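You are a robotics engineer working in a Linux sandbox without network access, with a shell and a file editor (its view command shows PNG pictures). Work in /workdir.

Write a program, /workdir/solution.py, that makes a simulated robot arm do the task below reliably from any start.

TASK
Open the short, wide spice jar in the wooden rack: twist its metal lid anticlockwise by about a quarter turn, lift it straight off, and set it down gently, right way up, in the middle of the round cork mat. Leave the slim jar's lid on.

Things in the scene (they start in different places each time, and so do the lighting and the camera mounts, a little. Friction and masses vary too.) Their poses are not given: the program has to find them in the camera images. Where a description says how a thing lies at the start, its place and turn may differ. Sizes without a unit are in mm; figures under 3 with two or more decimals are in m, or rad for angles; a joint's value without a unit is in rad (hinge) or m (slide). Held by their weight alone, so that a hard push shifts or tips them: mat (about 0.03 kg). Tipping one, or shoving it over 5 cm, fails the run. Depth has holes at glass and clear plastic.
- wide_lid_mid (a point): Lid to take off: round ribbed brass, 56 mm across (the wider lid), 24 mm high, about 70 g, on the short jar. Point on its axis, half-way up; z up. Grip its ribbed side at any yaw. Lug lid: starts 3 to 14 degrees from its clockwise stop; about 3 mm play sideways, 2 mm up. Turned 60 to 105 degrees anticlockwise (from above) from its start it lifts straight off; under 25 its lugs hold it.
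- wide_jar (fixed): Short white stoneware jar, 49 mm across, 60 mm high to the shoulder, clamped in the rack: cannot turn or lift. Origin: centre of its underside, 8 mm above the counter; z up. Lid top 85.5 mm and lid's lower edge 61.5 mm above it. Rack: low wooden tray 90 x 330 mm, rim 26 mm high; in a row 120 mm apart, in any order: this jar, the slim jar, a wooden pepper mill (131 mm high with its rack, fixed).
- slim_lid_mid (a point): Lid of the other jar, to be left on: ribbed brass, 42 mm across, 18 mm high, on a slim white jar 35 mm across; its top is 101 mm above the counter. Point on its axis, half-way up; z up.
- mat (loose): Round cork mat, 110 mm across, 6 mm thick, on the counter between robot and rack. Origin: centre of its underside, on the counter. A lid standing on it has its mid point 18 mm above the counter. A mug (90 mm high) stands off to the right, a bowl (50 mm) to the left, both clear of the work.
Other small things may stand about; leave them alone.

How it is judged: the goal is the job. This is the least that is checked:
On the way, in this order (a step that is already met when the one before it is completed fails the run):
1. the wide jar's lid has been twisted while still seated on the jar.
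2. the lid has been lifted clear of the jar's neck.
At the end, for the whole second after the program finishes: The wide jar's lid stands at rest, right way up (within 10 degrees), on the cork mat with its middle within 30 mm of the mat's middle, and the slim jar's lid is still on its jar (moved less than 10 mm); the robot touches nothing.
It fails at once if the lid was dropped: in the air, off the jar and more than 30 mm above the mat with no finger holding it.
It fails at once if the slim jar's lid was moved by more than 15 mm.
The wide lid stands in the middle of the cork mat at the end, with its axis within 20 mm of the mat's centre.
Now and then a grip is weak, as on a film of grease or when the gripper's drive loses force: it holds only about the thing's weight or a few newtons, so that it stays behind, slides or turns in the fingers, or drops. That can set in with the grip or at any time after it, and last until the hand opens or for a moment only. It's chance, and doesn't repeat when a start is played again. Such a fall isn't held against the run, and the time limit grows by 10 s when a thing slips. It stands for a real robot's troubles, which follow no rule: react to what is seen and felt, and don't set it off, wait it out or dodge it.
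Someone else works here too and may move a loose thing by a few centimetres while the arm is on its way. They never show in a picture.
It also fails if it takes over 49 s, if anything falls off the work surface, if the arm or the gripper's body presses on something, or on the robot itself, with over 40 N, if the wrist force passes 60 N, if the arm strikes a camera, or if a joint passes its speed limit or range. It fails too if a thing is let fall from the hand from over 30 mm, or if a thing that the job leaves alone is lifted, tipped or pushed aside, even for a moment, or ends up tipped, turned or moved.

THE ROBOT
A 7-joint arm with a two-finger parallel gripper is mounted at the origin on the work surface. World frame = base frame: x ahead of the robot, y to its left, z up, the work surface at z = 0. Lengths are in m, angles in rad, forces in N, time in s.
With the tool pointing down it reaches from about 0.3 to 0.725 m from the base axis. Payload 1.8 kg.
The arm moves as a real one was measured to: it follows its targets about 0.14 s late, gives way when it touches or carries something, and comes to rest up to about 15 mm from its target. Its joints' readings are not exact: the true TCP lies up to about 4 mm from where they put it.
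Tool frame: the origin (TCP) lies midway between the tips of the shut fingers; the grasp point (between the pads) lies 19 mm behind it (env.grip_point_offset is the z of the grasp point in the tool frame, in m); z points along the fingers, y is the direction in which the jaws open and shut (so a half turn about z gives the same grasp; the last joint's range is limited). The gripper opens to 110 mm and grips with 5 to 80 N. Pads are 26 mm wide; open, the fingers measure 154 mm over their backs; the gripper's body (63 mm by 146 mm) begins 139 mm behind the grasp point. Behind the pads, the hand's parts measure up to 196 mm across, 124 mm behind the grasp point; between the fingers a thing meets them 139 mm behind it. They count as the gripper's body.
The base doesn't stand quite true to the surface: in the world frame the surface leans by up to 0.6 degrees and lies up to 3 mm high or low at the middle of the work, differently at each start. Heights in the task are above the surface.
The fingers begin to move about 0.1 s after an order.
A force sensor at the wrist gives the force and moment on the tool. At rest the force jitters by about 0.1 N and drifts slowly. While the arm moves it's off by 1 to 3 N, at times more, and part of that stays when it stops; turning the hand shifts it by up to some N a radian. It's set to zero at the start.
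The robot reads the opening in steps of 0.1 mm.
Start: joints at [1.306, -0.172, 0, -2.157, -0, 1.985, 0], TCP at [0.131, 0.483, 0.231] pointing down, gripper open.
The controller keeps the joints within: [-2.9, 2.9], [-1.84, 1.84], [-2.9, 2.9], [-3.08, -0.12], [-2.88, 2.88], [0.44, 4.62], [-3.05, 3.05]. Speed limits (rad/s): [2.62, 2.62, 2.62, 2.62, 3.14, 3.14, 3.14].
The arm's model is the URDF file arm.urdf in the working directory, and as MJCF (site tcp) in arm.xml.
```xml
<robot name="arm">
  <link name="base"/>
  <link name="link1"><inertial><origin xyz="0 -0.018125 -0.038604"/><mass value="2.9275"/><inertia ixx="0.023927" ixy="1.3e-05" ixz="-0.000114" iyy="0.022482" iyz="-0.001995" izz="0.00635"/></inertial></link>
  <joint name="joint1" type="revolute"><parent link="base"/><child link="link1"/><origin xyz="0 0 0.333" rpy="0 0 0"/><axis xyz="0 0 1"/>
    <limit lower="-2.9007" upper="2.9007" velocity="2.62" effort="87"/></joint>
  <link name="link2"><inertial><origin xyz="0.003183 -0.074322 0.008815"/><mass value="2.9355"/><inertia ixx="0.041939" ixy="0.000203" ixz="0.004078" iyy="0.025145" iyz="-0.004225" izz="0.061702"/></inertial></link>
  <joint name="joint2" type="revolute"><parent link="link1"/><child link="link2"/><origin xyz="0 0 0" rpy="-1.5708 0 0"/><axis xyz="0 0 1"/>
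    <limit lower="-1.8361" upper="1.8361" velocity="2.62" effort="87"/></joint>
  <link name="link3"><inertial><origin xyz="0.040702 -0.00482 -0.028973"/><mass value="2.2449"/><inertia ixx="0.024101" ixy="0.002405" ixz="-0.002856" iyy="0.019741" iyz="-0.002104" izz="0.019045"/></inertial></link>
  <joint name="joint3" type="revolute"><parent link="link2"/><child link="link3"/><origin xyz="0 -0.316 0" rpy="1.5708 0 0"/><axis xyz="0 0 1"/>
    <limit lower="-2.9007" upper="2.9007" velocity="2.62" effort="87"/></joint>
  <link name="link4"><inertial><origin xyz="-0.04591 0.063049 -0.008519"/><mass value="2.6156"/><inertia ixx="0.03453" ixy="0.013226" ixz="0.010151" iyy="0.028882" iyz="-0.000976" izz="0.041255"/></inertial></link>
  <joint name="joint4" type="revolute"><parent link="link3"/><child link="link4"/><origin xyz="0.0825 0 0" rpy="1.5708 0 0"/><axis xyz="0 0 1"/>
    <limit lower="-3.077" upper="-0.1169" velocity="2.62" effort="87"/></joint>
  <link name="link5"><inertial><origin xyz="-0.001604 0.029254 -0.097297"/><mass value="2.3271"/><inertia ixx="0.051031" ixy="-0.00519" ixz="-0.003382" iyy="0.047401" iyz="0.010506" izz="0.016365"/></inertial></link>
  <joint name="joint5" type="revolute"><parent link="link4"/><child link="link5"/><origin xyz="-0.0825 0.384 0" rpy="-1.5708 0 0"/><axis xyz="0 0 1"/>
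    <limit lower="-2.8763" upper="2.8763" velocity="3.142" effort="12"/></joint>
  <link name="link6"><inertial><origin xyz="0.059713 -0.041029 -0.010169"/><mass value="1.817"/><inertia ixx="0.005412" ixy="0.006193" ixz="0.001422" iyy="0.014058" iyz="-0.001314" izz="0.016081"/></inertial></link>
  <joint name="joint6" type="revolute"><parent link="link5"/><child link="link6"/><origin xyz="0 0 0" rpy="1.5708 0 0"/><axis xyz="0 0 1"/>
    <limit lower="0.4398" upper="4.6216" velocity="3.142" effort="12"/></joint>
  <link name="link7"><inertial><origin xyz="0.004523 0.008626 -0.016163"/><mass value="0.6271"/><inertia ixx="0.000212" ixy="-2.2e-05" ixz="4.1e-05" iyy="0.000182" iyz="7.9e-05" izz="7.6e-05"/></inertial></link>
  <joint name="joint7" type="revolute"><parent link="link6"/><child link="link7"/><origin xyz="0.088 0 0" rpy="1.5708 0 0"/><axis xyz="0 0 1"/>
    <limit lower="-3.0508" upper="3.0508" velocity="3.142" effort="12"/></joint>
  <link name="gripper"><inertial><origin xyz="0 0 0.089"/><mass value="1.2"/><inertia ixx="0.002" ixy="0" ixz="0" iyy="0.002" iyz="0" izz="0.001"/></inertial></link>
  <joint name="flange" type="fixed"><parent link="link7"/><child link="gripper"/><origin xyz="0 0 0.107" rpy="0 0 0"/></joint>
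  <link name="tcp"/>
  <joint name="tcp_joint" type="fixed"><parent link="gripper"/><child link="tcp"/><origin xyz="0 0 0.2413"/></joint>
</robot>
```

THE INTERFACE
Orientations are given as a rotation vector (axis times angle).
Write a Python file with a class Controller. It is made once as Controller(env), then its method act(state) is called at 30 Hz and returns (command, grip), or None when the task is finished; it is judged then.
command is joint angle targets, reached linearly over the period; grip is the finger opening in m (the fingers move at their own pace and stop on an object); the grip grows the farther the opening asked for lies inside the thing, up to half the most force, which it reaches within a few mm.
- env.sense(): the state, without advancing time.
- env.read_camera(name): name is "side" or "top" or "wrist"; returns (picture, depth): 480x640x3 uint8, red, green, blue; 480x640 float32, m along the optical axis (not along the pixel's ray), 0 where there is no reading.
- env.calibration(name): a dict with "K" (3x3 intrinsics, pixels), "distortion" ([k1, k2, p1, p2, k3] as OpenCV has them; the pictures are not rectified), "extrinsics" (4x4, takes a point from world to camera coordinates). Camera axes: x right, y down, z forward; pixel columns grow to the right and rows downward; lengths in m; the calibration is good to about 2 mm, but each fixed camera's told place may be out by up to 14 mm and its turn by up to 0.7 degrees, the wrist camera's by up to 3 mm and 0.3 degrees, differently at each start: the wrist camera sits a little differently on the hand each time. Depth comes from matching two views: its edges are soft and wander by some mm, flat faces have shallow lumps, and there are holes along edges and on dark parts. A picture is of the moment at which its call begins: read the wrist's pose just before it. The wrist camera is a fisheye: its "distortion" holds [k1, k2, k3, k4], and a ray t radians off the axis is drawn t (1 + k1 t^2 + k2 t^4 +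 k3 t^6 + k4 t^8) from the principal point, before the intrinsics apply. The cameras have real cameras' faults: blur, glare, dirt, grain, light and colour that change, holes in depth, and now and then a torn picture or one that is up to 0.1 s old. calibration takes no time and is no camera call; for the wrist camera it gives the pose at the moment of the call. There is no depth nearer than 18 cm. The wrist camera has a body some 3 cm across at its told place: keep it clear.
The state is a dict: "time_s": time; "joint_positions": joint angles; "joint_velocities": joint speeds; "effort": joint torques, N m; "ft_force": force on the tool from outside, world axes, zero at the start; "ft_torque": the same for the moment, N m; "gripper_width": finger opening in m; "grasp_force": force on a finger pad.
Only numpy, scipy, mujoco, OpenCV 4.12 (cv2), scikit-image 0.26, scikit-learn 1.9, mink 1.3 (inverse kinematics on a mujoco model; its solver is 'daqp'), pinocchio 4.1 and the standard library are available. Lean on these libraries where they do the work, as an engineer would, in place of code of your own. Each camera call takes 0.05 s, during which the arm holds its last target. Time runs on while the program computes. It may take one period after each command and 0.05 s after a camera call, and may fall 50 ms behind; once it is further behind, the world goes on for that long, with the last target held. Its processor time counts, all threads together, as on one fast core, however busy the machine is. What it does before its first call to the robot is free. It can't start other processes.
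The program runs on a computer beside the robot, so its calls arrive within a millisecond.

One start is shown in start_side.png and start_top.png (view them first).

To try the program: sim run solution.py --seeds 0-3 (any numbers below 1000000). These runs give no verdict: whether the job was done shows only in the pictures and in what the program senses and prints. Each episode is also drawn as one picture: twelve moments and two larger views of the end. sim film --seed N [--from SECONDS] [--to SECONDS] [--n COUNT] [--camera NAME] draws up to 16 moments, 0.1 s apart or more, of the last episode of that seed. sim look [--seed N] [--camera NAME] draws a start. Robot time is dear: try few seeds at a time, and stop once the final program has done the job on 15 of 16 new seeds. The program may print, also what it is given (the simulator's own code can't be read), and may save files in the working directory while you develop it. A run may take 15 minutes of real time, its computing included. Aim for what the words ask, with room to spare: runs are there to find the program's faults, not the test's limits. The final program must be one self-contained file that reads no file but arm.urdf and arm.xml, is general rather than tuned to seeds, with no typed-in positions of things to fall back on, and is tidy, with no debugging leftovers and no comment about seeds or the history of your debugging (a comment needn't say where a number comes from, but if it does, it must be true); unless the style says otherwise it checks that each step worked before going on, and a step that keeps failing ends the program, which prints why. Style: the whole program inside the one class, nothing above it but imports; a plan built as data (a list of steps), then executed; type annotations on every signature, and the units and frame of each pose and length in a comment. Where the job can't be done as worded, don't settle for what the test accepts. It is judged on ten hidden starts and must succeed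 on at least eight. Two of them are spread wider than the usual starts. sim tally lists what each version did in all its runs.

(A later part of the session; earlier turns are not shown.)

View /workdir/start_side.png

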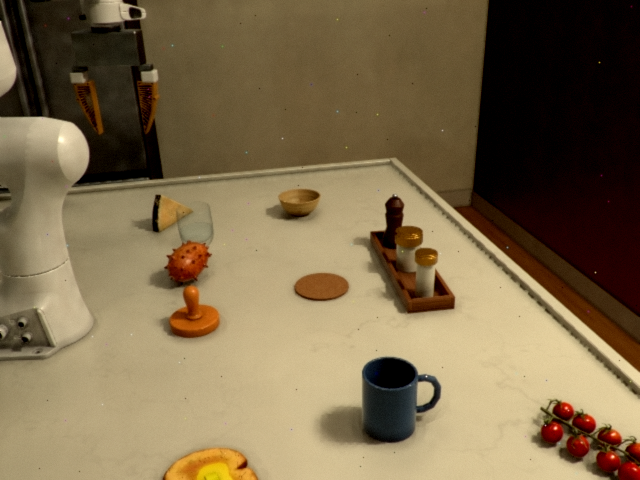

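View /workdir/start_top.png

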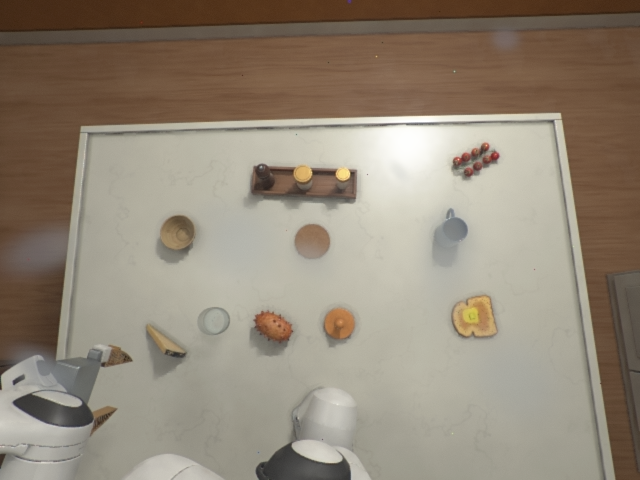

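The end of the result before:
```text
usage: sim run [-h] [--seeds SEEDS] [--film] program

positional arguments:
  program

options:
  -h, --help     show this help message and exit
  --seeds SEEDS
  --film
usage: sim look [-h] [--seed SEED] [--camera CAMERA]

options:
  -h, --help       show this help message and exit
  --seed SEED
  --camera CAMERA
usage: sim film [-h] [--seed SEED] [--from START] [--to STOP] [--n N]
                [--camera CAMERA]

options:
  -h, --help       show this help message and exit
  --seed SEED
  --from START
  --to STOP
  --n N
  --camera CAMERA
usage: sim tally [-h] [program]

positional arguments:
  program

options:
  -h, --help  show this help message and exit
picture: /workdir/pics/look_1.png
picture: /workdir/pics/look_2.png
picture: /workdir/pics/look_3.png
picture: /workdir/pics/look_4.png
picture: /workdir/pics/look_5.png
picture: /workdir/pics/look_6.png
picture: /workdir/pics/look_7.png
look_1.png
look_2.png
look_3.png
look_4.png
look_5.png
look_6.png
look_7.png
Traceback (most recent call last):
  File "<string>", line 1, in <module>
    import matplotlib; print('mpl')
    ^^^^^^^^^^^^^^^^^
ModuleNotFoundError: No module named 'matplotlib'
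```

```bash
cd /workdir; python -c "
import cv2,numpy as np
im=[cv2.imread(f'pics/look_{i}.png') for i in range(1,8)]
print([i.shape for i in im])
cv2.imwrite('m.png',np.vstack([np.hstack(im[:3]),np.hstack(im[3:6])]))"
```

View /workdir/m.png

View /workdir/pics/look_7.png

```text
[(480, 640, 3), (480, 640, 3), (480, 640, 3), (480, 640, 3), (480, 640, 3), (480, 640, 3), (480, 640, 3)]
```

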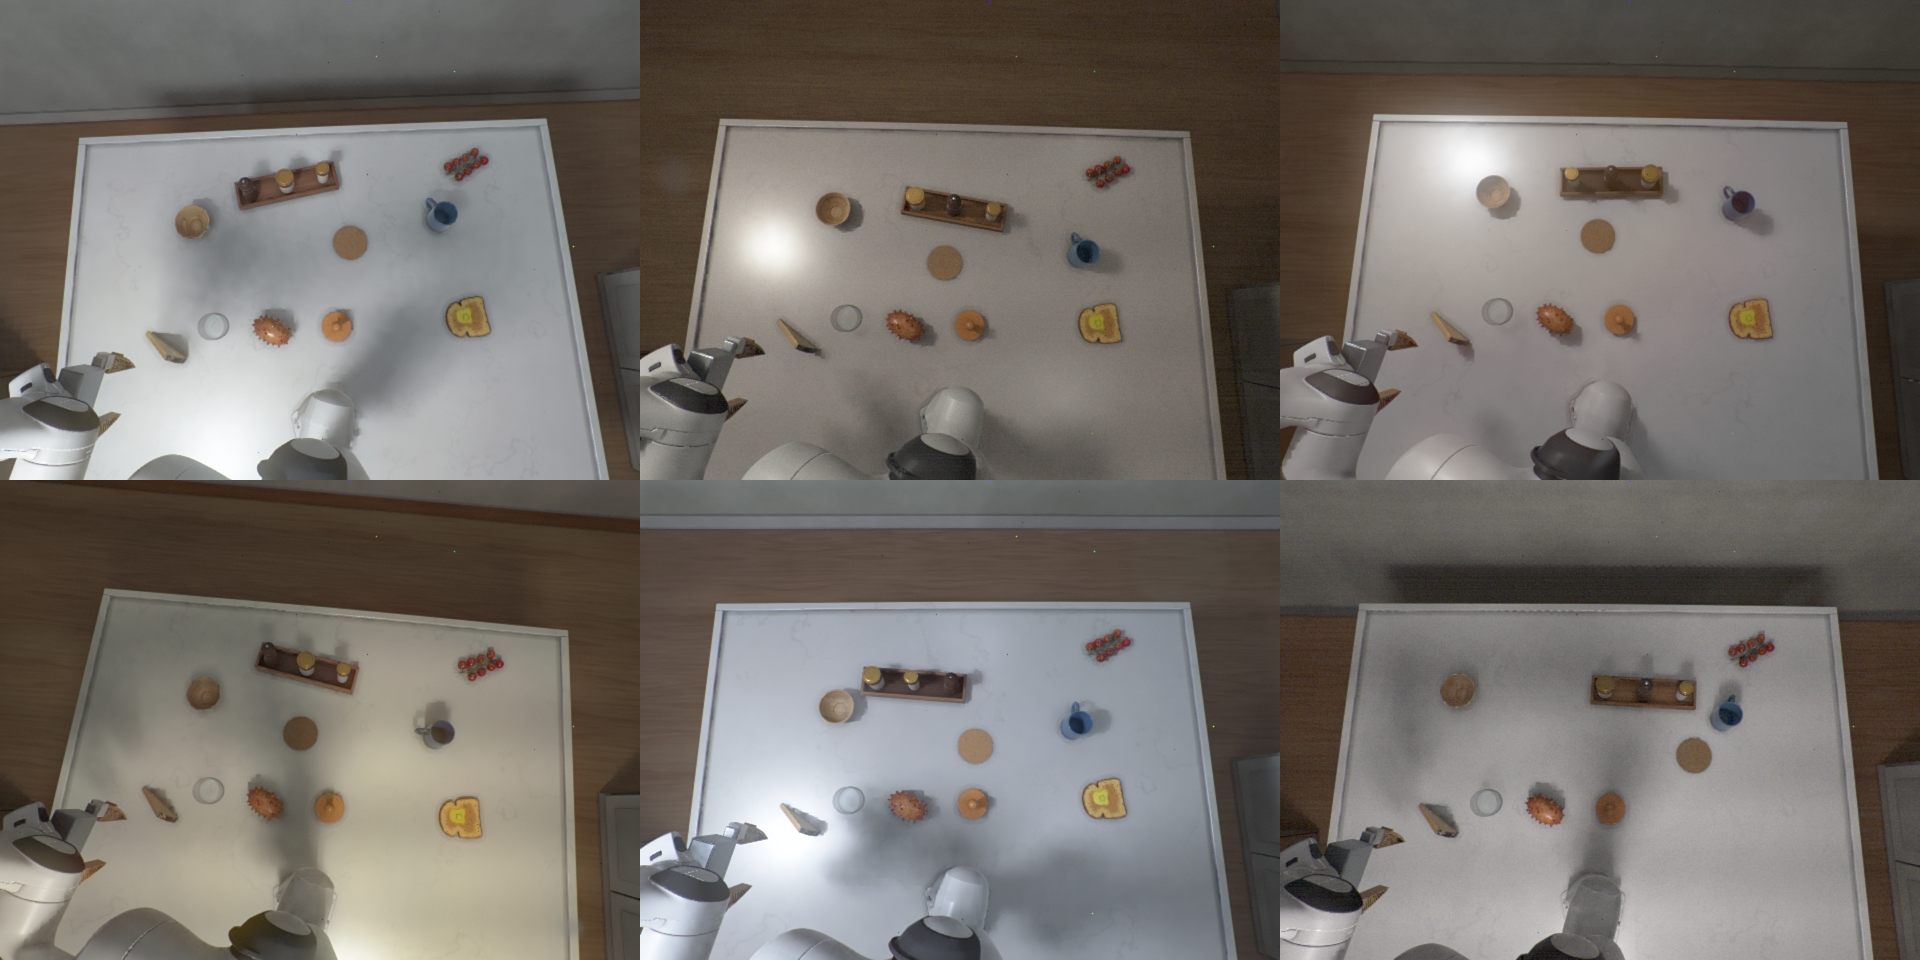

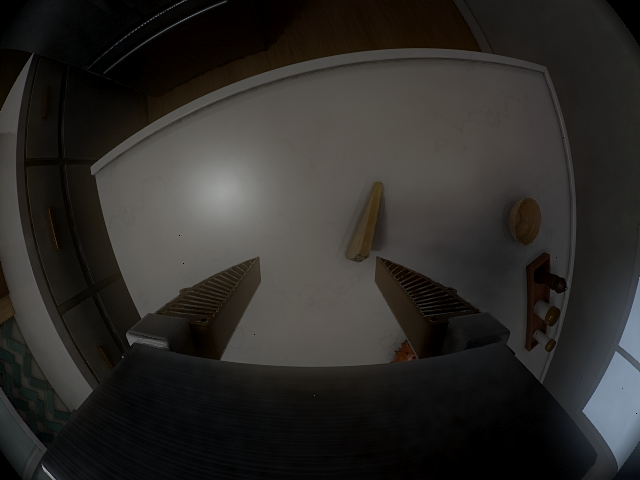

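```bash
cd /workdir; mkdir -p data; cat > probe.py <<'E'
import numpy as np, mujoco, pickle, time
from scipy.spatial.transform import Rotation as R
class Controller:
    def __init__(s, env):
        s.env=env; s.m=mujoco.MjModel.from_xml_path('arm.xml'); s.d=mujoco.MjData(s.m); s.g=s.run(); s.rec=[]; s.log=[]
    def fk(s,q):
        s.d.qpos[:]=q; mujoco.mj_kinematics(s.m,s.d); mujoco.mj_comPos(s.m,s.d)
        return s.d.site_xpos[0].copy(), s.d.site_xmat[0].reshape(3,3).copy()
    def ik(s,p,yaw,q):
        Rt=R.from_euler('z',yaw).as_matrix()@np.diag([1,-1,-1.]); q=q.copy()
        for i in range(30):
            pp,RR=s.fk(q); e=np.r_[p-pp,R.from_matrix(Rt@RR.T).as_rotvec()]
            if np.abs(e).max()<1e-5: break
            J=np.zeros((6,7)); mujoco.mj_jacSite(s.m,s.d,J[:3],J[3:],0); J[:,2]=0
            q+=np.clip(np.linalg.lstsq(J,e,rcond=None)[0],-.3,.3)
        return q
    def snap(s,n):
        st=s.env.sense(); c=s.env.calibration(n); im,d=s.env.read_camera(n); s.rec.append((n,c,im,d,st,s.fk(st['joint_positions'])))
    def go(s,p,yaw,T):
        q1=s.ik(np.array(p),yaw,s.q); q0=s.q; n=int(T*30)
        for i in range(1,n+1):
            u=i/n; s.q=q0+(q1-q0)*(10*u**3-15*u**4+6*u**5); yield s.q,s.w
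        for i in range(20): yield s.q,s.w
        pp,RR=s.fk(s.st['joint_positions']); print(p,np.round(pp-p,4),np.round(s.st['joint_positions']-s.q,4),np.round(s.st['ft_force'],2))
    def run(s):
        s.q=np.array(s.st['joint_positions']); s.w=.11
        for n in ['top','top','top','side','side','wrist']: s.snap(n)
        yield from s.go([.42,0,.23],0,2)
        s.snap('wrist');s.snap('wrist');s.snap('top');s.snap('side')
        yield from s.go([.55,0,.17],-.7,1.2)
        s.snap('wrist');s.snap('wrist')
        pickle.dump((s.rec,s.log),open('data/p_%d.pkl'%(time.time()*1000),'wb'))
    def act(s,st):
        s.st=st; r=next(s.g,None); s.log.append((st,r)); return r
E
for s in 1 2 3 6; do sim run probe.py --seeds $s; done; ls data
```

```text
seed 1: ran (6.43 s)
  peaks (forces smoothed over 0.04 s; joint_speed as a share of its limit): {'wrist_N': 1.97, 'joint_speed': 0.47}
  printed:
    [0.42, 0, 0.23] [ 0.0073  0.0029 -0.0041] [ 0.0216  0.0357 -0.0181  0.0228  0.0006  0.0037 -0.0091] [-2.37  0.4  -0.17]
    [0.55, 0, 0.17] [-0.002   0.0015 -0.0051] [ 0.0211  0.0018 -0.0181 -0.0109 -0.      0.0103 -0.015 ] [-3.01  1.36  0.12]
seed 1 drawn, picture: /workdir/pics/film_1_1.png
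1 run
seed 2: ran (6.43 s)
  peaks (forces smoothed over 0.04 s; joint_speed as a share of its limit): {'wrist_N': 1.98, 'joint_speed': 0.47}; upsets: ['mat was moved 19 mm at 4.3 s']
  printed:
    [0.42, 0, 0.23] [ 0.0073  0.003  -0.0041] [ 0.0216  0.0356 -0.0181  0.0228  0.0006  0.0037 -0.0091] [-0.79 -0.6   0.03]
    [0.55, 0, 0.17] [-0.0019  0.0015 -0.0051] [ 0.0211  0.0018 -0.0181 -0.0109 -0.      0.0103 -0.015 ] [-1.14 -0.2  -0.24]
seed 2 drawn, picture: /workdir/pics/film_2_2.png
1 run
seed 3: ran (6.43 s)
  peaks (forces smoothed over 0.04 s; joint_speed as a share of its limit): {'wrist_N': 1.98, 'joint_speed': 0.47}; upsets: ['mat was moved 25 mm at 1.6 s']
  printed:
    [0.42, 0, 0.23] [ 0.0073  0.0029 -0.0041] [ 0.0216  0.0357 -0.0181  0.0228  0.0007  0.0037 -0.0091] [-0.04 -0.76 -0.58]
    [0.55, 0, 0.17] [-0.0019  0.0015 -0.0051] [ 0.0211  0.0017 -0.0181 -0.0109 -0.      0.0103 -0.015 ] [-0.5  -0.74 -0.48]
seed 3 drawn, picture: /workdir/pics/film_3_3.png
1 run
seed 6: ran (6.43 s)
  peaks (forces smoothed over 0.04 s; joint_speed as a share of its limit): {'wrist_N': 1.97, 'joint_speed': 0.47}
  printed:
    [0.42, 0, 0.23] [ 0.0073  0.003  -0.0041] [ 0.0216  0.0357 -0.0181  0.0228  0.0007  0.0037 -0.0091] [ 1.19 -1.69 -0.04]
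    [0.55, 0, 0.17] [-0.0019  0.0015 -0.0051] [ 0.0211  0.0017 -0.0181 -0.0109 -0.      0.0103 -0.015 ] [-0.08 -2.95 -0.1 ]
seed 6 drawn, picture: /workdir/pics/film_4_6.png
1 run
p_1799187869334.pkl
p_1799187886262.pkl
p_1799187900721.pkl
p_1799187915455.pkl
```

```bash
cd /workdir; cat > v.py <<'E'
import pickle,glob,cv2,numpy as np
np.set_printoptions(precision=4,suppress=True,linewidth=160)
fs=sorted(glob.glob('data/p_*'))
rec,log=pickle.load(open(fs[0],'rb'))
for i in (0,3,6,10):
    n,c,im,d,st,(p,R)=rec[i]; T=np.linalg.inv(c['extrinsics']); print(n,c['K'],c['distortion'],T,sep='\n')
    if n=='wrist': print('in tool',R.T@(T[:3,3]-p),R.T@T[:3,:3])
print(st)
def cloud(n,c,d):
    uv=np.stack(np.meshgrid(np.arange(640.),np.arange(480.)),-1).reshape(-1,1,2)
    K=np.array(c['K']);D=np.array(c['distortion'])
    xy=cv2.fisheye.undistortPoints(uv,K,D) if n=='wrist' else cv2.undistortPoints(uv,K,D)
    r=np.c_[xy.reshape(-1,2),np.ones(len(xy))]*d.reshape(-1,1); T=np.linalg.inv(c['extrinsics'])
    return (r@T[:3,:3].T+T[:3,3]).reshape(480,640,3)
rows=[]
for i in (0,3,6,10):
    n,c,im,d,st,_=rec[i]; P=cloud(n,c,d)
    h=cv2.applyColorMap(np.clip((P[...,2]+.02)/.16*255,0,255).astype('u1'),cv2.COLORMAP_TURBO); h[d==0]=0
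    rows.append(np.hstack([im[...,::-1],h]))
cv2.imwrite('m.png',np.vstack(rows))
E
python v.py
```

View /workdir/m.png

View /workdir/pics/film_1_1.png

```text
top
[[391.65   0.   327.07]
 [  0.   391.16 241.83]
 [  0.     0.     1.  ]]
[-0.0529  0.0621  0.0002  0.0004 -0.021 ]
[[-0.0412 -0.9803  0.1932  0.2689]
 [-0.9991  0.0431  0.0054 -0.02  ]
 [-0.0136 -0.1928 -0.9811  1.2215]
 [ 0.      0.      0.      1.    ]]
side
[[608.4      0.     325.6333]
 [  0.     608.4    259.5   ]
 [  0.       0.       1.    ]]
[-0.0055  0.      0.      0.      0.    ]
[[ 0.9795 -0.1224  0.1601  0.322 ]
 [-0.1983 -0.4457  0.873  -1.0278]
 [-0.0355 -0.8868 -0.4608  0.6017]
 [ 0.      0.      0.      1.    ]]
wrist
[[248.5     0.    316.248]
 [  0.    248.508 242.588]
 [  0.      0.      1.   ]]
[-0.0245 -0.0006  0.0028 -0.0015]
[[ 0.0127 -0.9698 -0.2434  0.5078]
 [-0.9999 -0.014   0.0034  0.0054]
 [-0.0067  0.2434 -0.9699  0.447 ]
 [ 0.      0.      0.      1.    ]]
in tool [ 0.0785 -0.003  -0.2218] [[-0.0008 -0.9721 -0.2344]
 [ 1.     -0.001   0.0004]
 [-0.0007 -0.2344  0.9721]]
wrist
[[248.5     0.    316.248]
 [  0.    248.508 242.588]
 [  0.      0.      1.   ]]
[-0.0245 -0.0006  0.0028 -0.0015]
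[[-0.6311 -0.7535 -0.1846  0.6114]
 [-0.7757  0.6137  0.1469 -0.0455]
 [ 0.0026  0.2359 -0.9718  0.3866]
 [ 0.      0.      0.      1.    ]]
in tool [ 0.0785 -0.003  -0.2218] [[-0.0009 -0.9721 -0.2344]
 [ 1.     -0.001   0.0004]
 [-0.0006 -0.2344  0.9721]]
{'time_s': 5.0333, 'joint_positions': array([ 0.0225,  0.0282, -0.0195, -2.1   , -0.    ,  2.1257,  0.685 ]), 'joint_velocities': array([ 0.0003, -0.0015,  0.0024,  0.0033,  0.0016, -0.0016, -0.0026]), 'effort': array([ -1.4679, -34.2832,   0.2907,  25.8583,   0.7966,   2.661 ,   0.3853]), 'ft_force': array([-3.0066,  1.3597,  0.1197]), 'ft_torque': array([ 0.0707, -0.0541, -0.0308]), 'grasp_force': 0.0, 'gripper_width': 0.109988}
```

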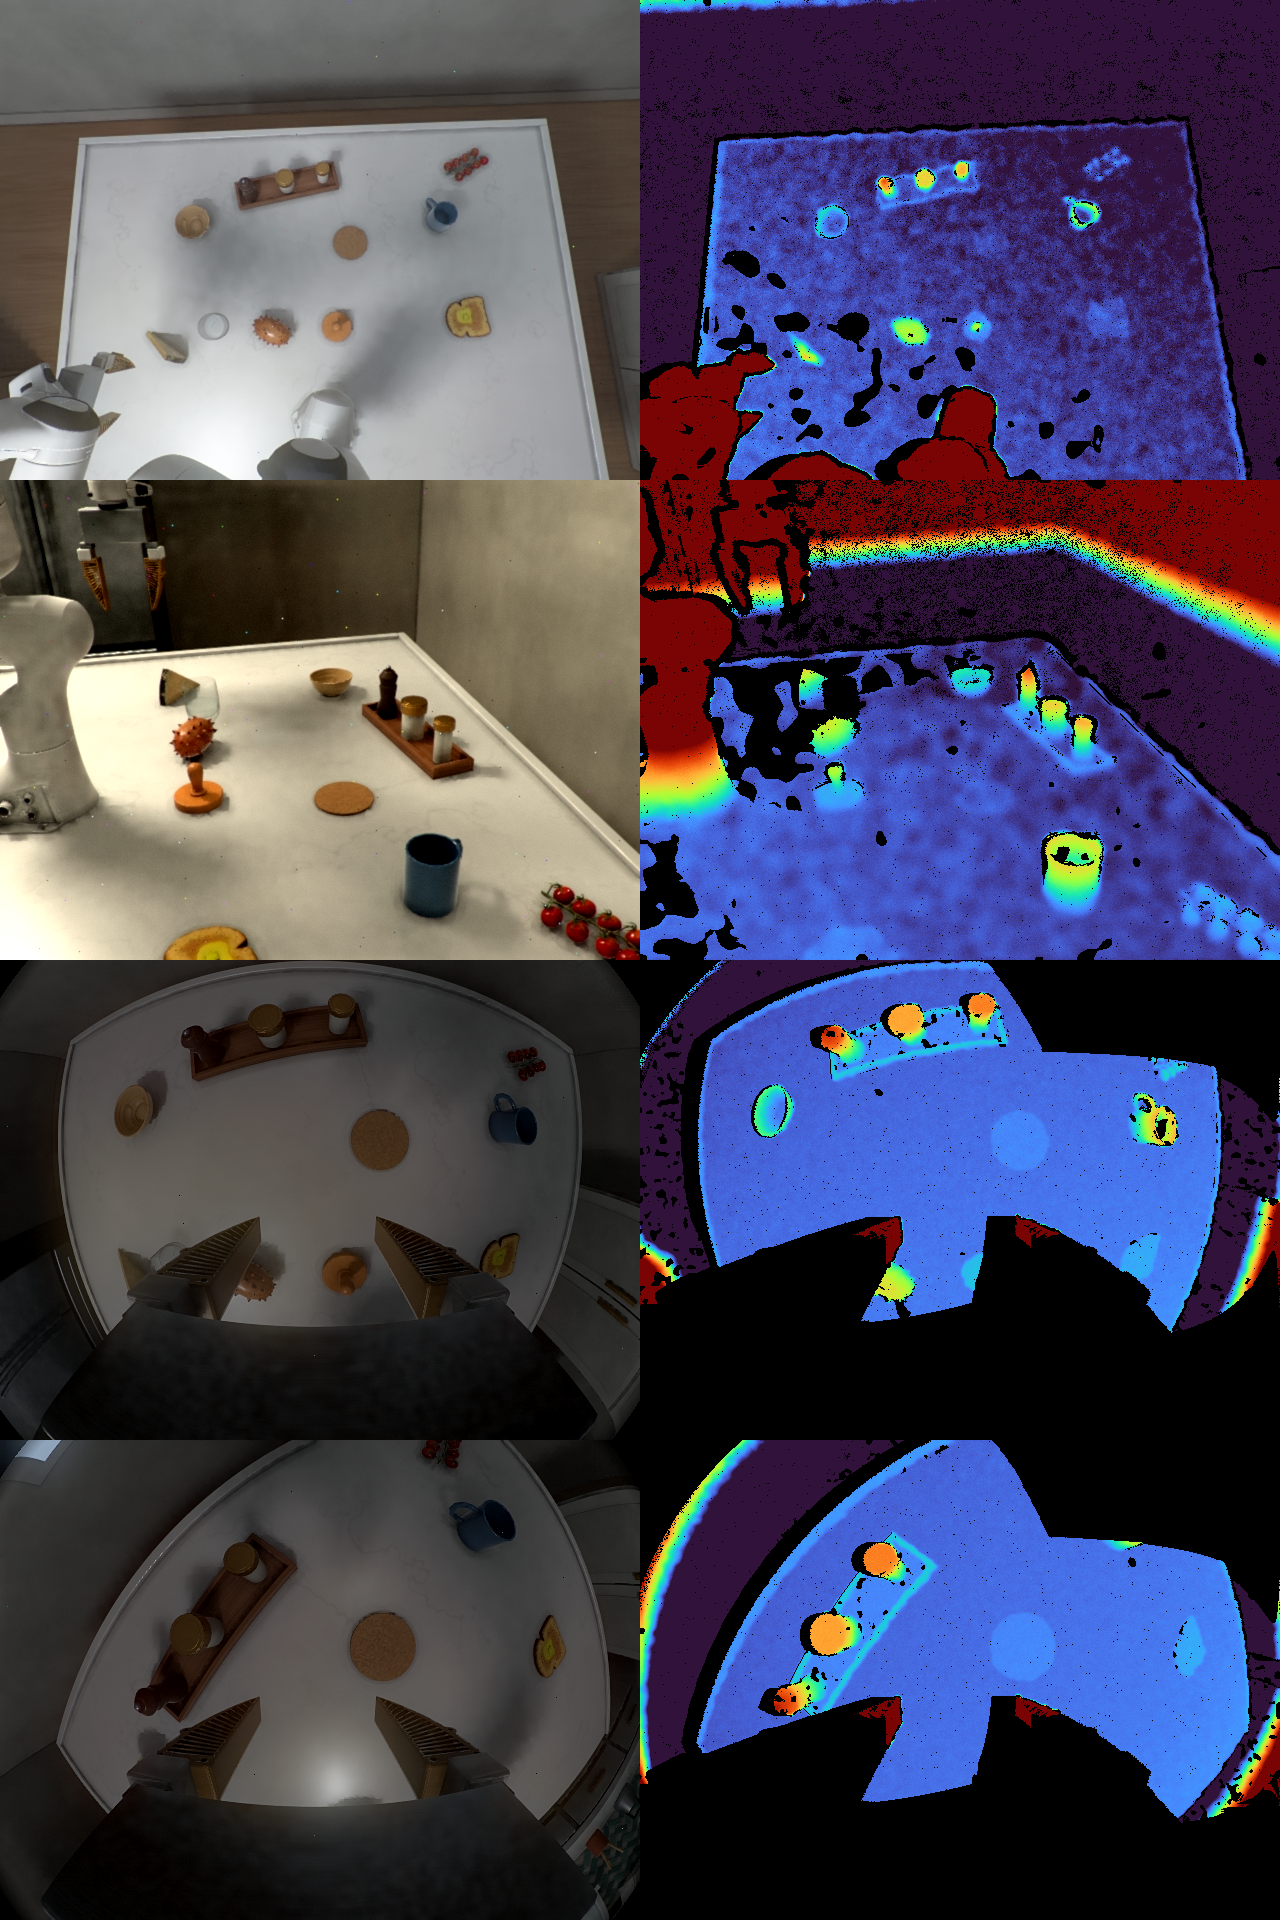

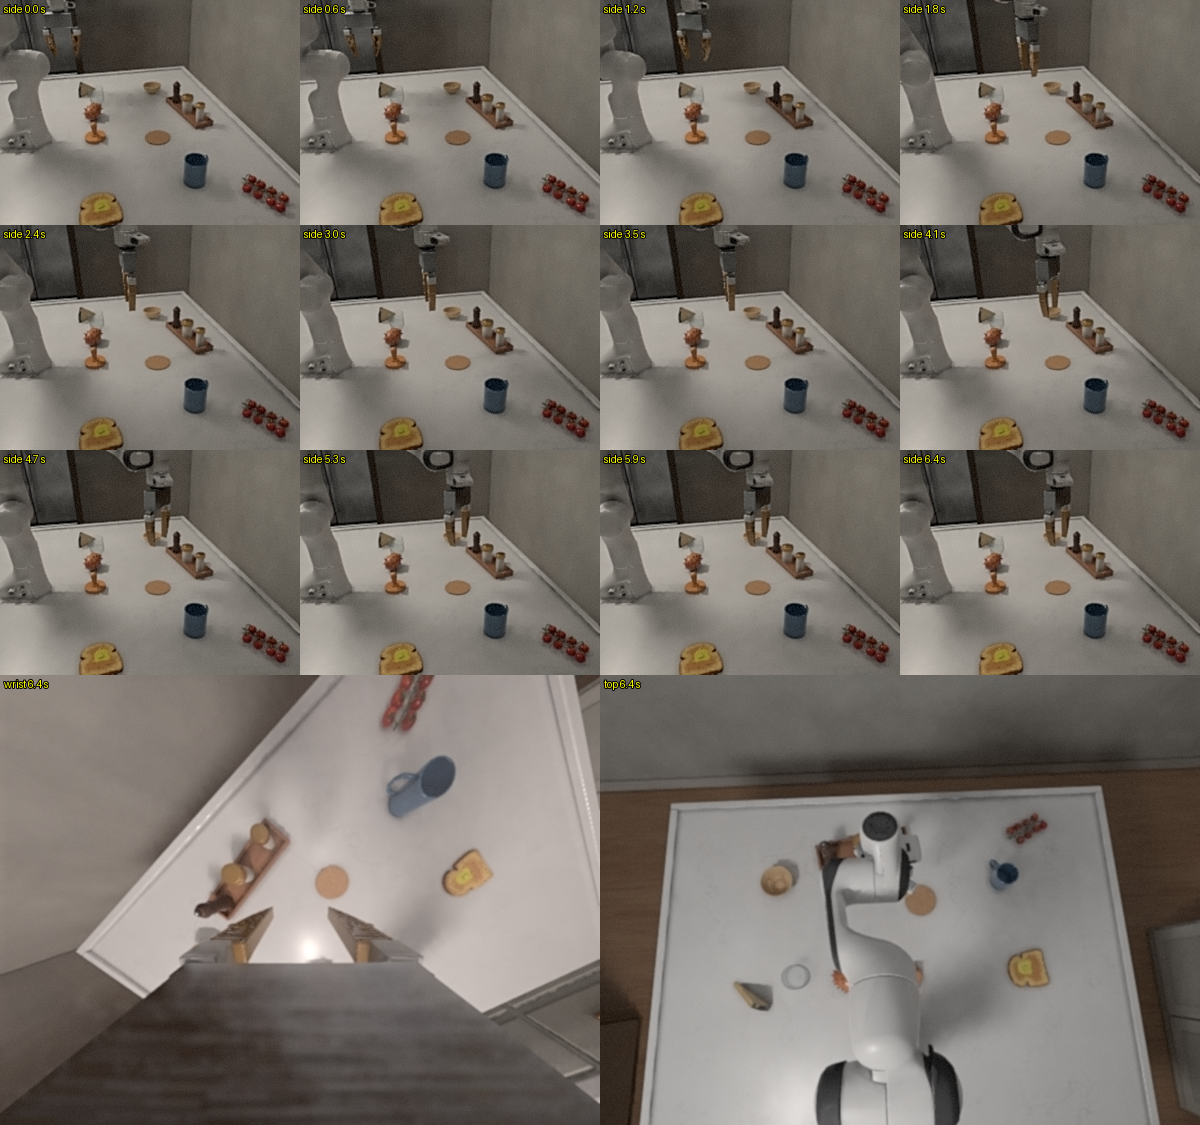

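```bash
cd /workdir; cat > u.py <<'E'
import pickle,glob,cv2,numpy as np
np.set_printoptions(precision=4,suppress=True,linewidth=170)
def cloud(n,c,d):
    uv=np.stack(np.meshgrid(np.arange(640.),np.arange(480.)),-1).reshape(-1,1,2)
    K=np.array(c['K']);D=np.array(c['distortion'])
    xy=cv2.fisheye.undistortPoints(uv,K,D) if n=='wrist' else cv2.undistortPoints(uv,K,D)
    r=np.c_[xy.reshape(-1,2),np.ones(len(xy))]*d.reshape(-1,1); T=np.linalg.inv(c['extrinsics'])
    return (r@T[:3,:3].T+T[:3,3]).reshape(480,640,3)
def plane(P,d):
    p=P[(d>0)&(abs(P[...,2])<.04)&(P[...,0]>.25)&(P[...,0]<.75)&(abs(P[...,1])<.4)]
    A=np.c_[p[:,0]-.5,p[:,1],np.ones(len(p))];k=np.ones(len(p),bool)
    for i in range(6):
        w=np.linalg.lstsq(A[k],p[k,2],rcond=None)[0];r=p[:,2]-A@w;s=1.48*np.median(abs(r));k=abs(r)<2*s
    return w,s
E
cat > v.py <<'E'
from u import *
rows=[]
for f in sorted(glob.glob('data/p_*')):
    rec,log=pickle.load(open(f,'rb'));row=[];print(f)
    for i in (0,1,3,6,7,10):
        n,c,im,d,st,(p,R)=rec[i]; P=cloud(n,c,d); w,s=plane(P,d)
        H=P[...,2]-(w[0]*(P[...,0]-.5)+w[1]*P[...,1]+w[2])
        m=((H>.082)&(H<.15)&(d>0)&(P[...,0]>.5)&(P[...,0]<.8)&(abs(P[...,1])<.4)).astype('u1')
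        k,l=cv2.connectedComponents(m); print(n,w,round(s,4),[np.r_[P[l==j][:,:2].mean(0),np.median(H[l==j])] for j in range(1,k) if (l==j).sum()>60])
        if i==10:
            T=np.linalg.inv(c['extrinsics']);print('   cam',R.T@(T[:3,3]-p))
            Q=(P-p)@R
            for sg in(-1,1):
                q=Q[(d>0)&(abs(Q[...,0])<.03)&(abs(Q[...,1]*sg-.06)<.03)&(Q[...,2]<.02)]
                print('   finger',len(q),np.percentile(q,[2,50,98],axis=0).T.ravel())
        if i in(0,6,10):
            h=cv2.applyColorMap(np.clip((H+.02)/.16*255,0,255).astype('u1'),cv2.COLORMAP_TURBO); h[d==0]=0; row.append(h)
    rows.append(np.hstack(row))
cv2.imwrite('m.png',np.vstack(rows))
for st,r in log[::5]:
    if r: print(round(st['time_s'],2),st['joint_positions']-r[0],st['joint_velocities'].round(2),st['ft_force'].round(1))
E
python v.py
```

View /workdir/m.png

```text
data/p_1799187869334.pkl
top [-0.0106  0.0094 -0.0127] 0.0039 [array([ 0.7231, -0.0048,  0.0987]), array([0.7003, 0.1102, 0.092 ]), array([0.6808, 0.2294, 0.1062])]
top [-0.0106  0.0096 -0.0127] 0.004 [array([ 0.7211, -0.0036,  0.0971]), array([0.7026, 0.1109, 0.0926]), array([0.6772, 0.2285, 0.1074])]
side [-0.0151 -0.0021 -0.0081] 0.003 [array([0.6933, 0.1942, 0.0993]), array([0.7091, 0.07  , 0.0878]), array([ 0.7333, -0.0398,  0.0934]), array([ 0.5602, -0.3736,  0.0845])]
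wrist [-0.0107 -0.0046  0.0008] 0.0012 [array([ 0.7296, -0.0274,  0.1009]), array([0.7082, 0.0893, 0.0936]), array([0.6836, 0.2007, 0.1112])]
wrist [-0.0105 -0.0045  0.0008] 0.0012 [array([ 0.7299, -0.0269,  0.1009]), array([0.7078, 0.0892, 0.0933]), array([0.6841, 0.2002, 0.1103])]
wrist [-0.0089 -0.0028  0.0011] 0.0011 [array([ 0.7324, -0.0275,  0.101 ]), array([0.712 , 0.0872, 0.0936]), array([0.6896, 0.1978, 0.1097])]
   cam [ 0.0785 -0.003  -0.2218]
   finger 707 [-0.0163  0.0089  0.0129 -0.077  -0.0574 -0.0556 -0.0526 -0.036  -0.001 ]
   finger 502 [-0.0023  0.0103  0.0125  0.0515  0.0547  0.0781 -0.0516 -0.0329 -0.0003]
data/p_1799187886262.pkl
top [0.0077 0.01   0.0059] 0.0039 [array([0.6449, 0.1246, 0.0928]), array([0.6296, 0.0093, 0.1098]), array([ 0.6104, -0.1083,  0.0964])]
top [0.0083 0.0109 0.0062] 0.004 [array([0.6464, 0.1239, 0.0935]), array([0.6321, 0.0093, 0.1073]), array([ 0.6094, -0.1094,  0.0988])]
side [0.0127 0.0121 0.0032] 0.0029 [array([0.6314, 0.0556, 0.0938]), array([ 0.6034, -0.1099,  0.098 ]), array([ 0.515 , -0.3651,  0.0838])]
wrist [ 0.0011 -0.0003 -0.0027] 0.0013 [array([0.6367, 0.1161, 0.0939]), array([ 0.6139, -0.    ,  0.1151]), array([ 0.5976, -0.1166,  0.1014])]
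wrist [ 0.0012 -0.0004 -0.0027] 0.0013 [array([0.6375, 0.1167, 0.0939]), array([0.6142, 0.    , 0.1159]), array([ 0.5974, -0.1162,  0.1013])]
wrist [ 0.0001  0.0012 -0.0021] 0.0012 [array([ 0.5989, -0.1149,  0.1017]), array([ 0.6184, -0.0002,  0.1172]), array([0.6385, 0.1162, 0.0942])]
   cam [ 0.0785 -0.003  -0.2218]
   finger 773 [-0.0183  0.0084  0.0119 -0.0761 -0.0555 -0.0534 -0.0521 -0.0327 -0.0017]
   finger 633 [-0.0096  0.0083  0.011   0.0549  0.0565  0.0783 -0.0518 -0.0307 -0.0013]
data/p_1799187900721.pkl
top [ 0.0107 -0.0039  0.0049] 0.0039 [array([ 0.691 , -0.024 ,  0.1082]), array([ 0.6944, -0.1453,  0.0896]), array([0.6836, 0.0946, 0.0955])]
top [ 0.0108 -0.0043  0.0049] 0.004 [array([ 0.689 , -0.0251,  0.1102]), array([ 0.6932, -0.1442,  0.0906]), array([0.6872, 0.0945, 0.0937])]
side [ 0.0148 -0.0077 -0.014 ] 0.0032 [array([0.6953, 0.1026, 0.0949]), array([ 0.6976, -0.0195,  0.1044]), array([ 0.6878, -0.1488,  0.087 ]), array([ 0.6279, -0.3812,  0.0845])]
wrist [0.0077 0.     0.0003] 0.0013 [array([ 0.6849, -0.0181,  0.1134]), array([0.6848, 0.0988, 0.1008]), array([ 0.6848, -0.1196,  0.0922]), array([ 0.6035, -0.3877,  0.0845])]
wrist [0.0075 0.0001 0.0003] 0.0012 [array([ 0.6865, -0.0167,  0.1155]), array([0.6851, 0.0997, 0.1008]), array([ 0.6854, -0.1201,  0.0922]), array([ 0.6072, -0.3863,  0.0842])]
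wrist [0.0095 0.0014 0.0005] 0.0012 [array([ 0.6943, -0.1365,  0.0936]), array([ 0.6894, -0.0196,  0.1165]), array([0.6841, 0.0979, 0.101 ])]
   cam [ 0.0785 -0.003  -0.2218]
   finger 680 [-0.0123  0.0107  0.0142 -0.0751 -0.0554 -0.054  -0.0529 -0.0356 -0.005 ]
   finger 543 [-0.0067  0.0105  0.0142  0.054   0.0556  0.0781 -0.0509 -0.0295 -0.0042]
data/p_1799187915455.pkl
top [-0.0055 -0.0076 -0.0015] 0.0039 [array([ 0.6173, -0.0325,  0.0927]), array([ 0.6127, -0.1524,  0.1135]), array([ 0.6076, -0.2747,  0.0976])]
top [-0.0062 -0.0075 -0.0015] 0.0039 [array([ 0.6185, -0.0329,  0.0929]), array([ 0.6111, -0.1506,  0.1114]), array([ 0.6059, -0.2721,  0.0982])]
side [ 0.0003 -0.0006  0.0069] 0.0031 [array([ 0.6194, -0.1011,  0.0936]), array([ 0.6132, -0.2696,  0.0977])]
wrist [-0.0097 -0.0019  0.0058] 0.0012 [array([ 0.6212, -0.0333,  0.0936]), array([ 0.6131, -0.1483,  0.1137]), array([ 0.6093, -0.2681,  0.1002]), array([ 0.5397, -0.3746,  0.0849])]
wrist [-0.0097 -0.0019  0.0058] 0.0012 [array([ 0.6214, -0.0338,  0.0935]), array([ 0.6133, -0.148 ,  0.1135]), array([ 0.6089, -0.2677,  0.1001]), array([ 0.536 , -0.3743,  0.0848])]
wrist [-0.0078  0.      0.0061] 0.0011 [array([ 0.5975, -0.26  ,  0.0936]), array([ 0.5231, -0.3721,  0.0853]), array([ 0.6166, -0.149 ,  0.1156]), array([ 0.6231, -0.0351,  0.0936])]
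   cam [ 0.0785 -0.003  -0.2218]
   finger 658 [-0.0132  0.0107  0.0139 -0.0739 -0.0547 -0.053  -0.0528 -0.0362 -0.0033]
   finger 601 [-0.0084  0.0101  0.0137  0.055   0.0561  0.0777 -0.0516 -0.0329 -0.0042]
0.0 [ 0.0001  0.      0.      0.      0.      0.     -0.    ] [ 0. -0. -0.  0.  0. -0.  0.] [0. 0. 0.]
0.47 [ 0.0112  0.0021 -0.0009  0.0021  0.      0.     -0.    ] [ 0.    0.   -0.01  0.    0.    0.   -0.  ] [-0.2  0.1 -0.2]
0.63 [ 0.0562  0.0114 -0.0063  0.0111  0.      0.0002 -0.    ] [-0.09 -0.   -0.03 -0.   -0.    0.    0.  ] [-1.3  0.3  0.1]
0.8 [ 0.1141  0.0302 -0.0092  0.0285  0.0001  0.0007 -0.0001] [-0.41 -0.   -0.01 -0.02 -0.    0.   -0.  ] [-2.8  0.4  0.9]
0.97 [ 0.1658  0.0581 -0.0127  0.0513  0.0002  0.0013 -0.0001] [-0.74 -0.01 -0.03 -0.04  0.    0.    0.  ] [-2.   2.6 -0.3]
1.13 [ 0.2032  0.0847 -0.0179  0.0727  0.0002  0.0021 -0.0002] [-1.01 -0.1  -0.03 -0.11 -0.    0.    0.  ] [1.7 2.6 0.6]
1.3 [ 0.2207  0.0989 -0.0232  0.0853  0.0004  0.003  -0.0006] [-1.18 -0.18 -0.03 -0.18  0.    0.   -0.01] [ 3.2  1.1 -0.4]
1.47 [ 0.2157  0.1014 -0.0274  0.0881  0.0004  0.0038 -0.0045] [-1.23 -0.23 -0.02 -0.22  0.   -0.   -0.03] [2.7 0.2 0.2]
1.63 [ 0.1893  0.0951 -0.0291  0.0819  0.0005  0.0036 -0.0082] [-1.13 -0.24 -0.   -0.23  0.   -0.01 -0.02] [ 0.8 -1.7 -0.5]
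1.8 [ 0.1473  0.0819 -0.0293  0.0689  0.0006  0.0033 -0.009 ] [-0.91 -0.22 -0.   -0.21 -0.   -0.   -0.  ] [ 2.1 -1.8 -0. ]
1.97 [ 0.0981  0.0651 -0.0293  0.0521  0.0006  0.0035 -0.0091] [-0.61 -0.16 -0.   -0.16  0.    0.    0.  ] [ 0.6 -3.2 -1.2]
2.13 [ 0.053   0.0488 -0.0292  0.0362  0.0006  0.0037 -0.0091] [-0.31 -0.1   0.   -0.1   0.   -0.   -0.  ] [ 0.6 -2.3 -0.1]
2.3 [ 0.0255  0.0382 -0.0267  0.0259  0.0006  0.0037 -0.0091] [-0.08 -0.04  0.02 -0.04 -0.    0.    0.  ] [ 0.5 -2.1  0.1]
2.47 [ 0.0216  0.0357 -0.022   0.0231  0.0007  0.0037 -0.0091] [ 0.   -0.    0.03 -0.01  0.   -0.   -0.  ] [ 1.  -1.5  0.3]
2.63 [ 0.0216  0.0357 -0.0184  0.0228  0.0006  0.0037 -0.0091] [ 0.    0.    0.01 -0.   -0.01  0.    0.  ] [ 1.  -1.5  0.1]
2.8 [ 0.0216  0.0357 -0.0181  0.0228  0.0006  0.0037 -0.0091] [-0.  0. -0.  0.  0. -0.  0.] [ 1.1 -1.6 -0.1]
2.97 [ 0.0216  0.0356 -0.0181  0.0227  0.0007  0.0036 -0.0092] [ 0. -0. -0.  0. -0.  0.  0.] [ 1.2 -1.7 -0. ]
3.33 [ 0.0216  0.0199 -0.0181  0.0118  0.0006 -0.0012 -0.0336] [ 0.   -0.   -0.   -0.    0.   -0.    0.03] [ 1.2 -1.7  0.1]
3.5 [ 0.0216 -0.0402 -0.0181 -0.03    0.0005 -0.0188 -0.0989] [-0.    0.   -0.   -0.   -0.    0.04  0.35] [ 0.9 -1.7  0. ]
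3.67 [ 0.0216 -0.1266 -0.0181 -0.0942  0.0004 -0.0276 -0.1636] [-0.    0.23  0.    0.12  0.    0.2   0.75] [-1.3 -2.  -0.1]
3.83 [ 0.0216 -0.1726 -0.0181 -0.131   0.0002 -0.0259 -0.1927] [-0.    0.58  0.    0.38 -0.    0.24  1.01] [-0.8 -2.8  0.4]
4.0 [ 0.0217 -0.1538 -0.0181 -0.1224  0.0001 -0.0159 -0.1711] [ 0.    0.73 -0.    0.48  0.    0.22  0.98] [ 0.5 -2.1  0.8]
4.17 [ 0.0217 -0.0896 -0.0181 -0.0822 -0.     -0.0012 -0.1095] [-0.    0.6  -0.    0.4  -0.    0.14  0.68] [ 1.4 -2.1 -0.8]
4.33 [ 0.0217 -0.023  -0.0181 -0.0371 -0.      0.0096 -0.0452] [-0.    0.3   0.    0.21  0.    0.03  0.28] [ 1.4 -2.2 -0.2]
4.5 [ 0.0215  0.0014 -0.0181 -0.0167 -0.      0.0103 -0.021 ] [-0.    0.02  0.    0.04  0.   -0.    0.06] [ 0.9 -3.2 -0.7]
4.67 [ 0.0212  0.0017 -0.0181 -0.0121 -0.      0.0103 -0.0162] [-0.   -0.   -0.    0.02  0.   -0.    0.01] [ 0.3 -3.1  0.3]
4.83 [ 0.0211  0.0017 -0.0181 -0.0109 -0.      0.0103 -0.0152] [ 0. -0.  0. -0.  0. -0.  0.] [-0.  -2.9 -0.2]
5.0 [ 0.0211  0.0017 -0.0181 -0.0109 -0.      0.0103 -0.015 ] [-0. -0. -0.  0.  0.  0. -0.] [ 0.  -2.8 -0.2]
```

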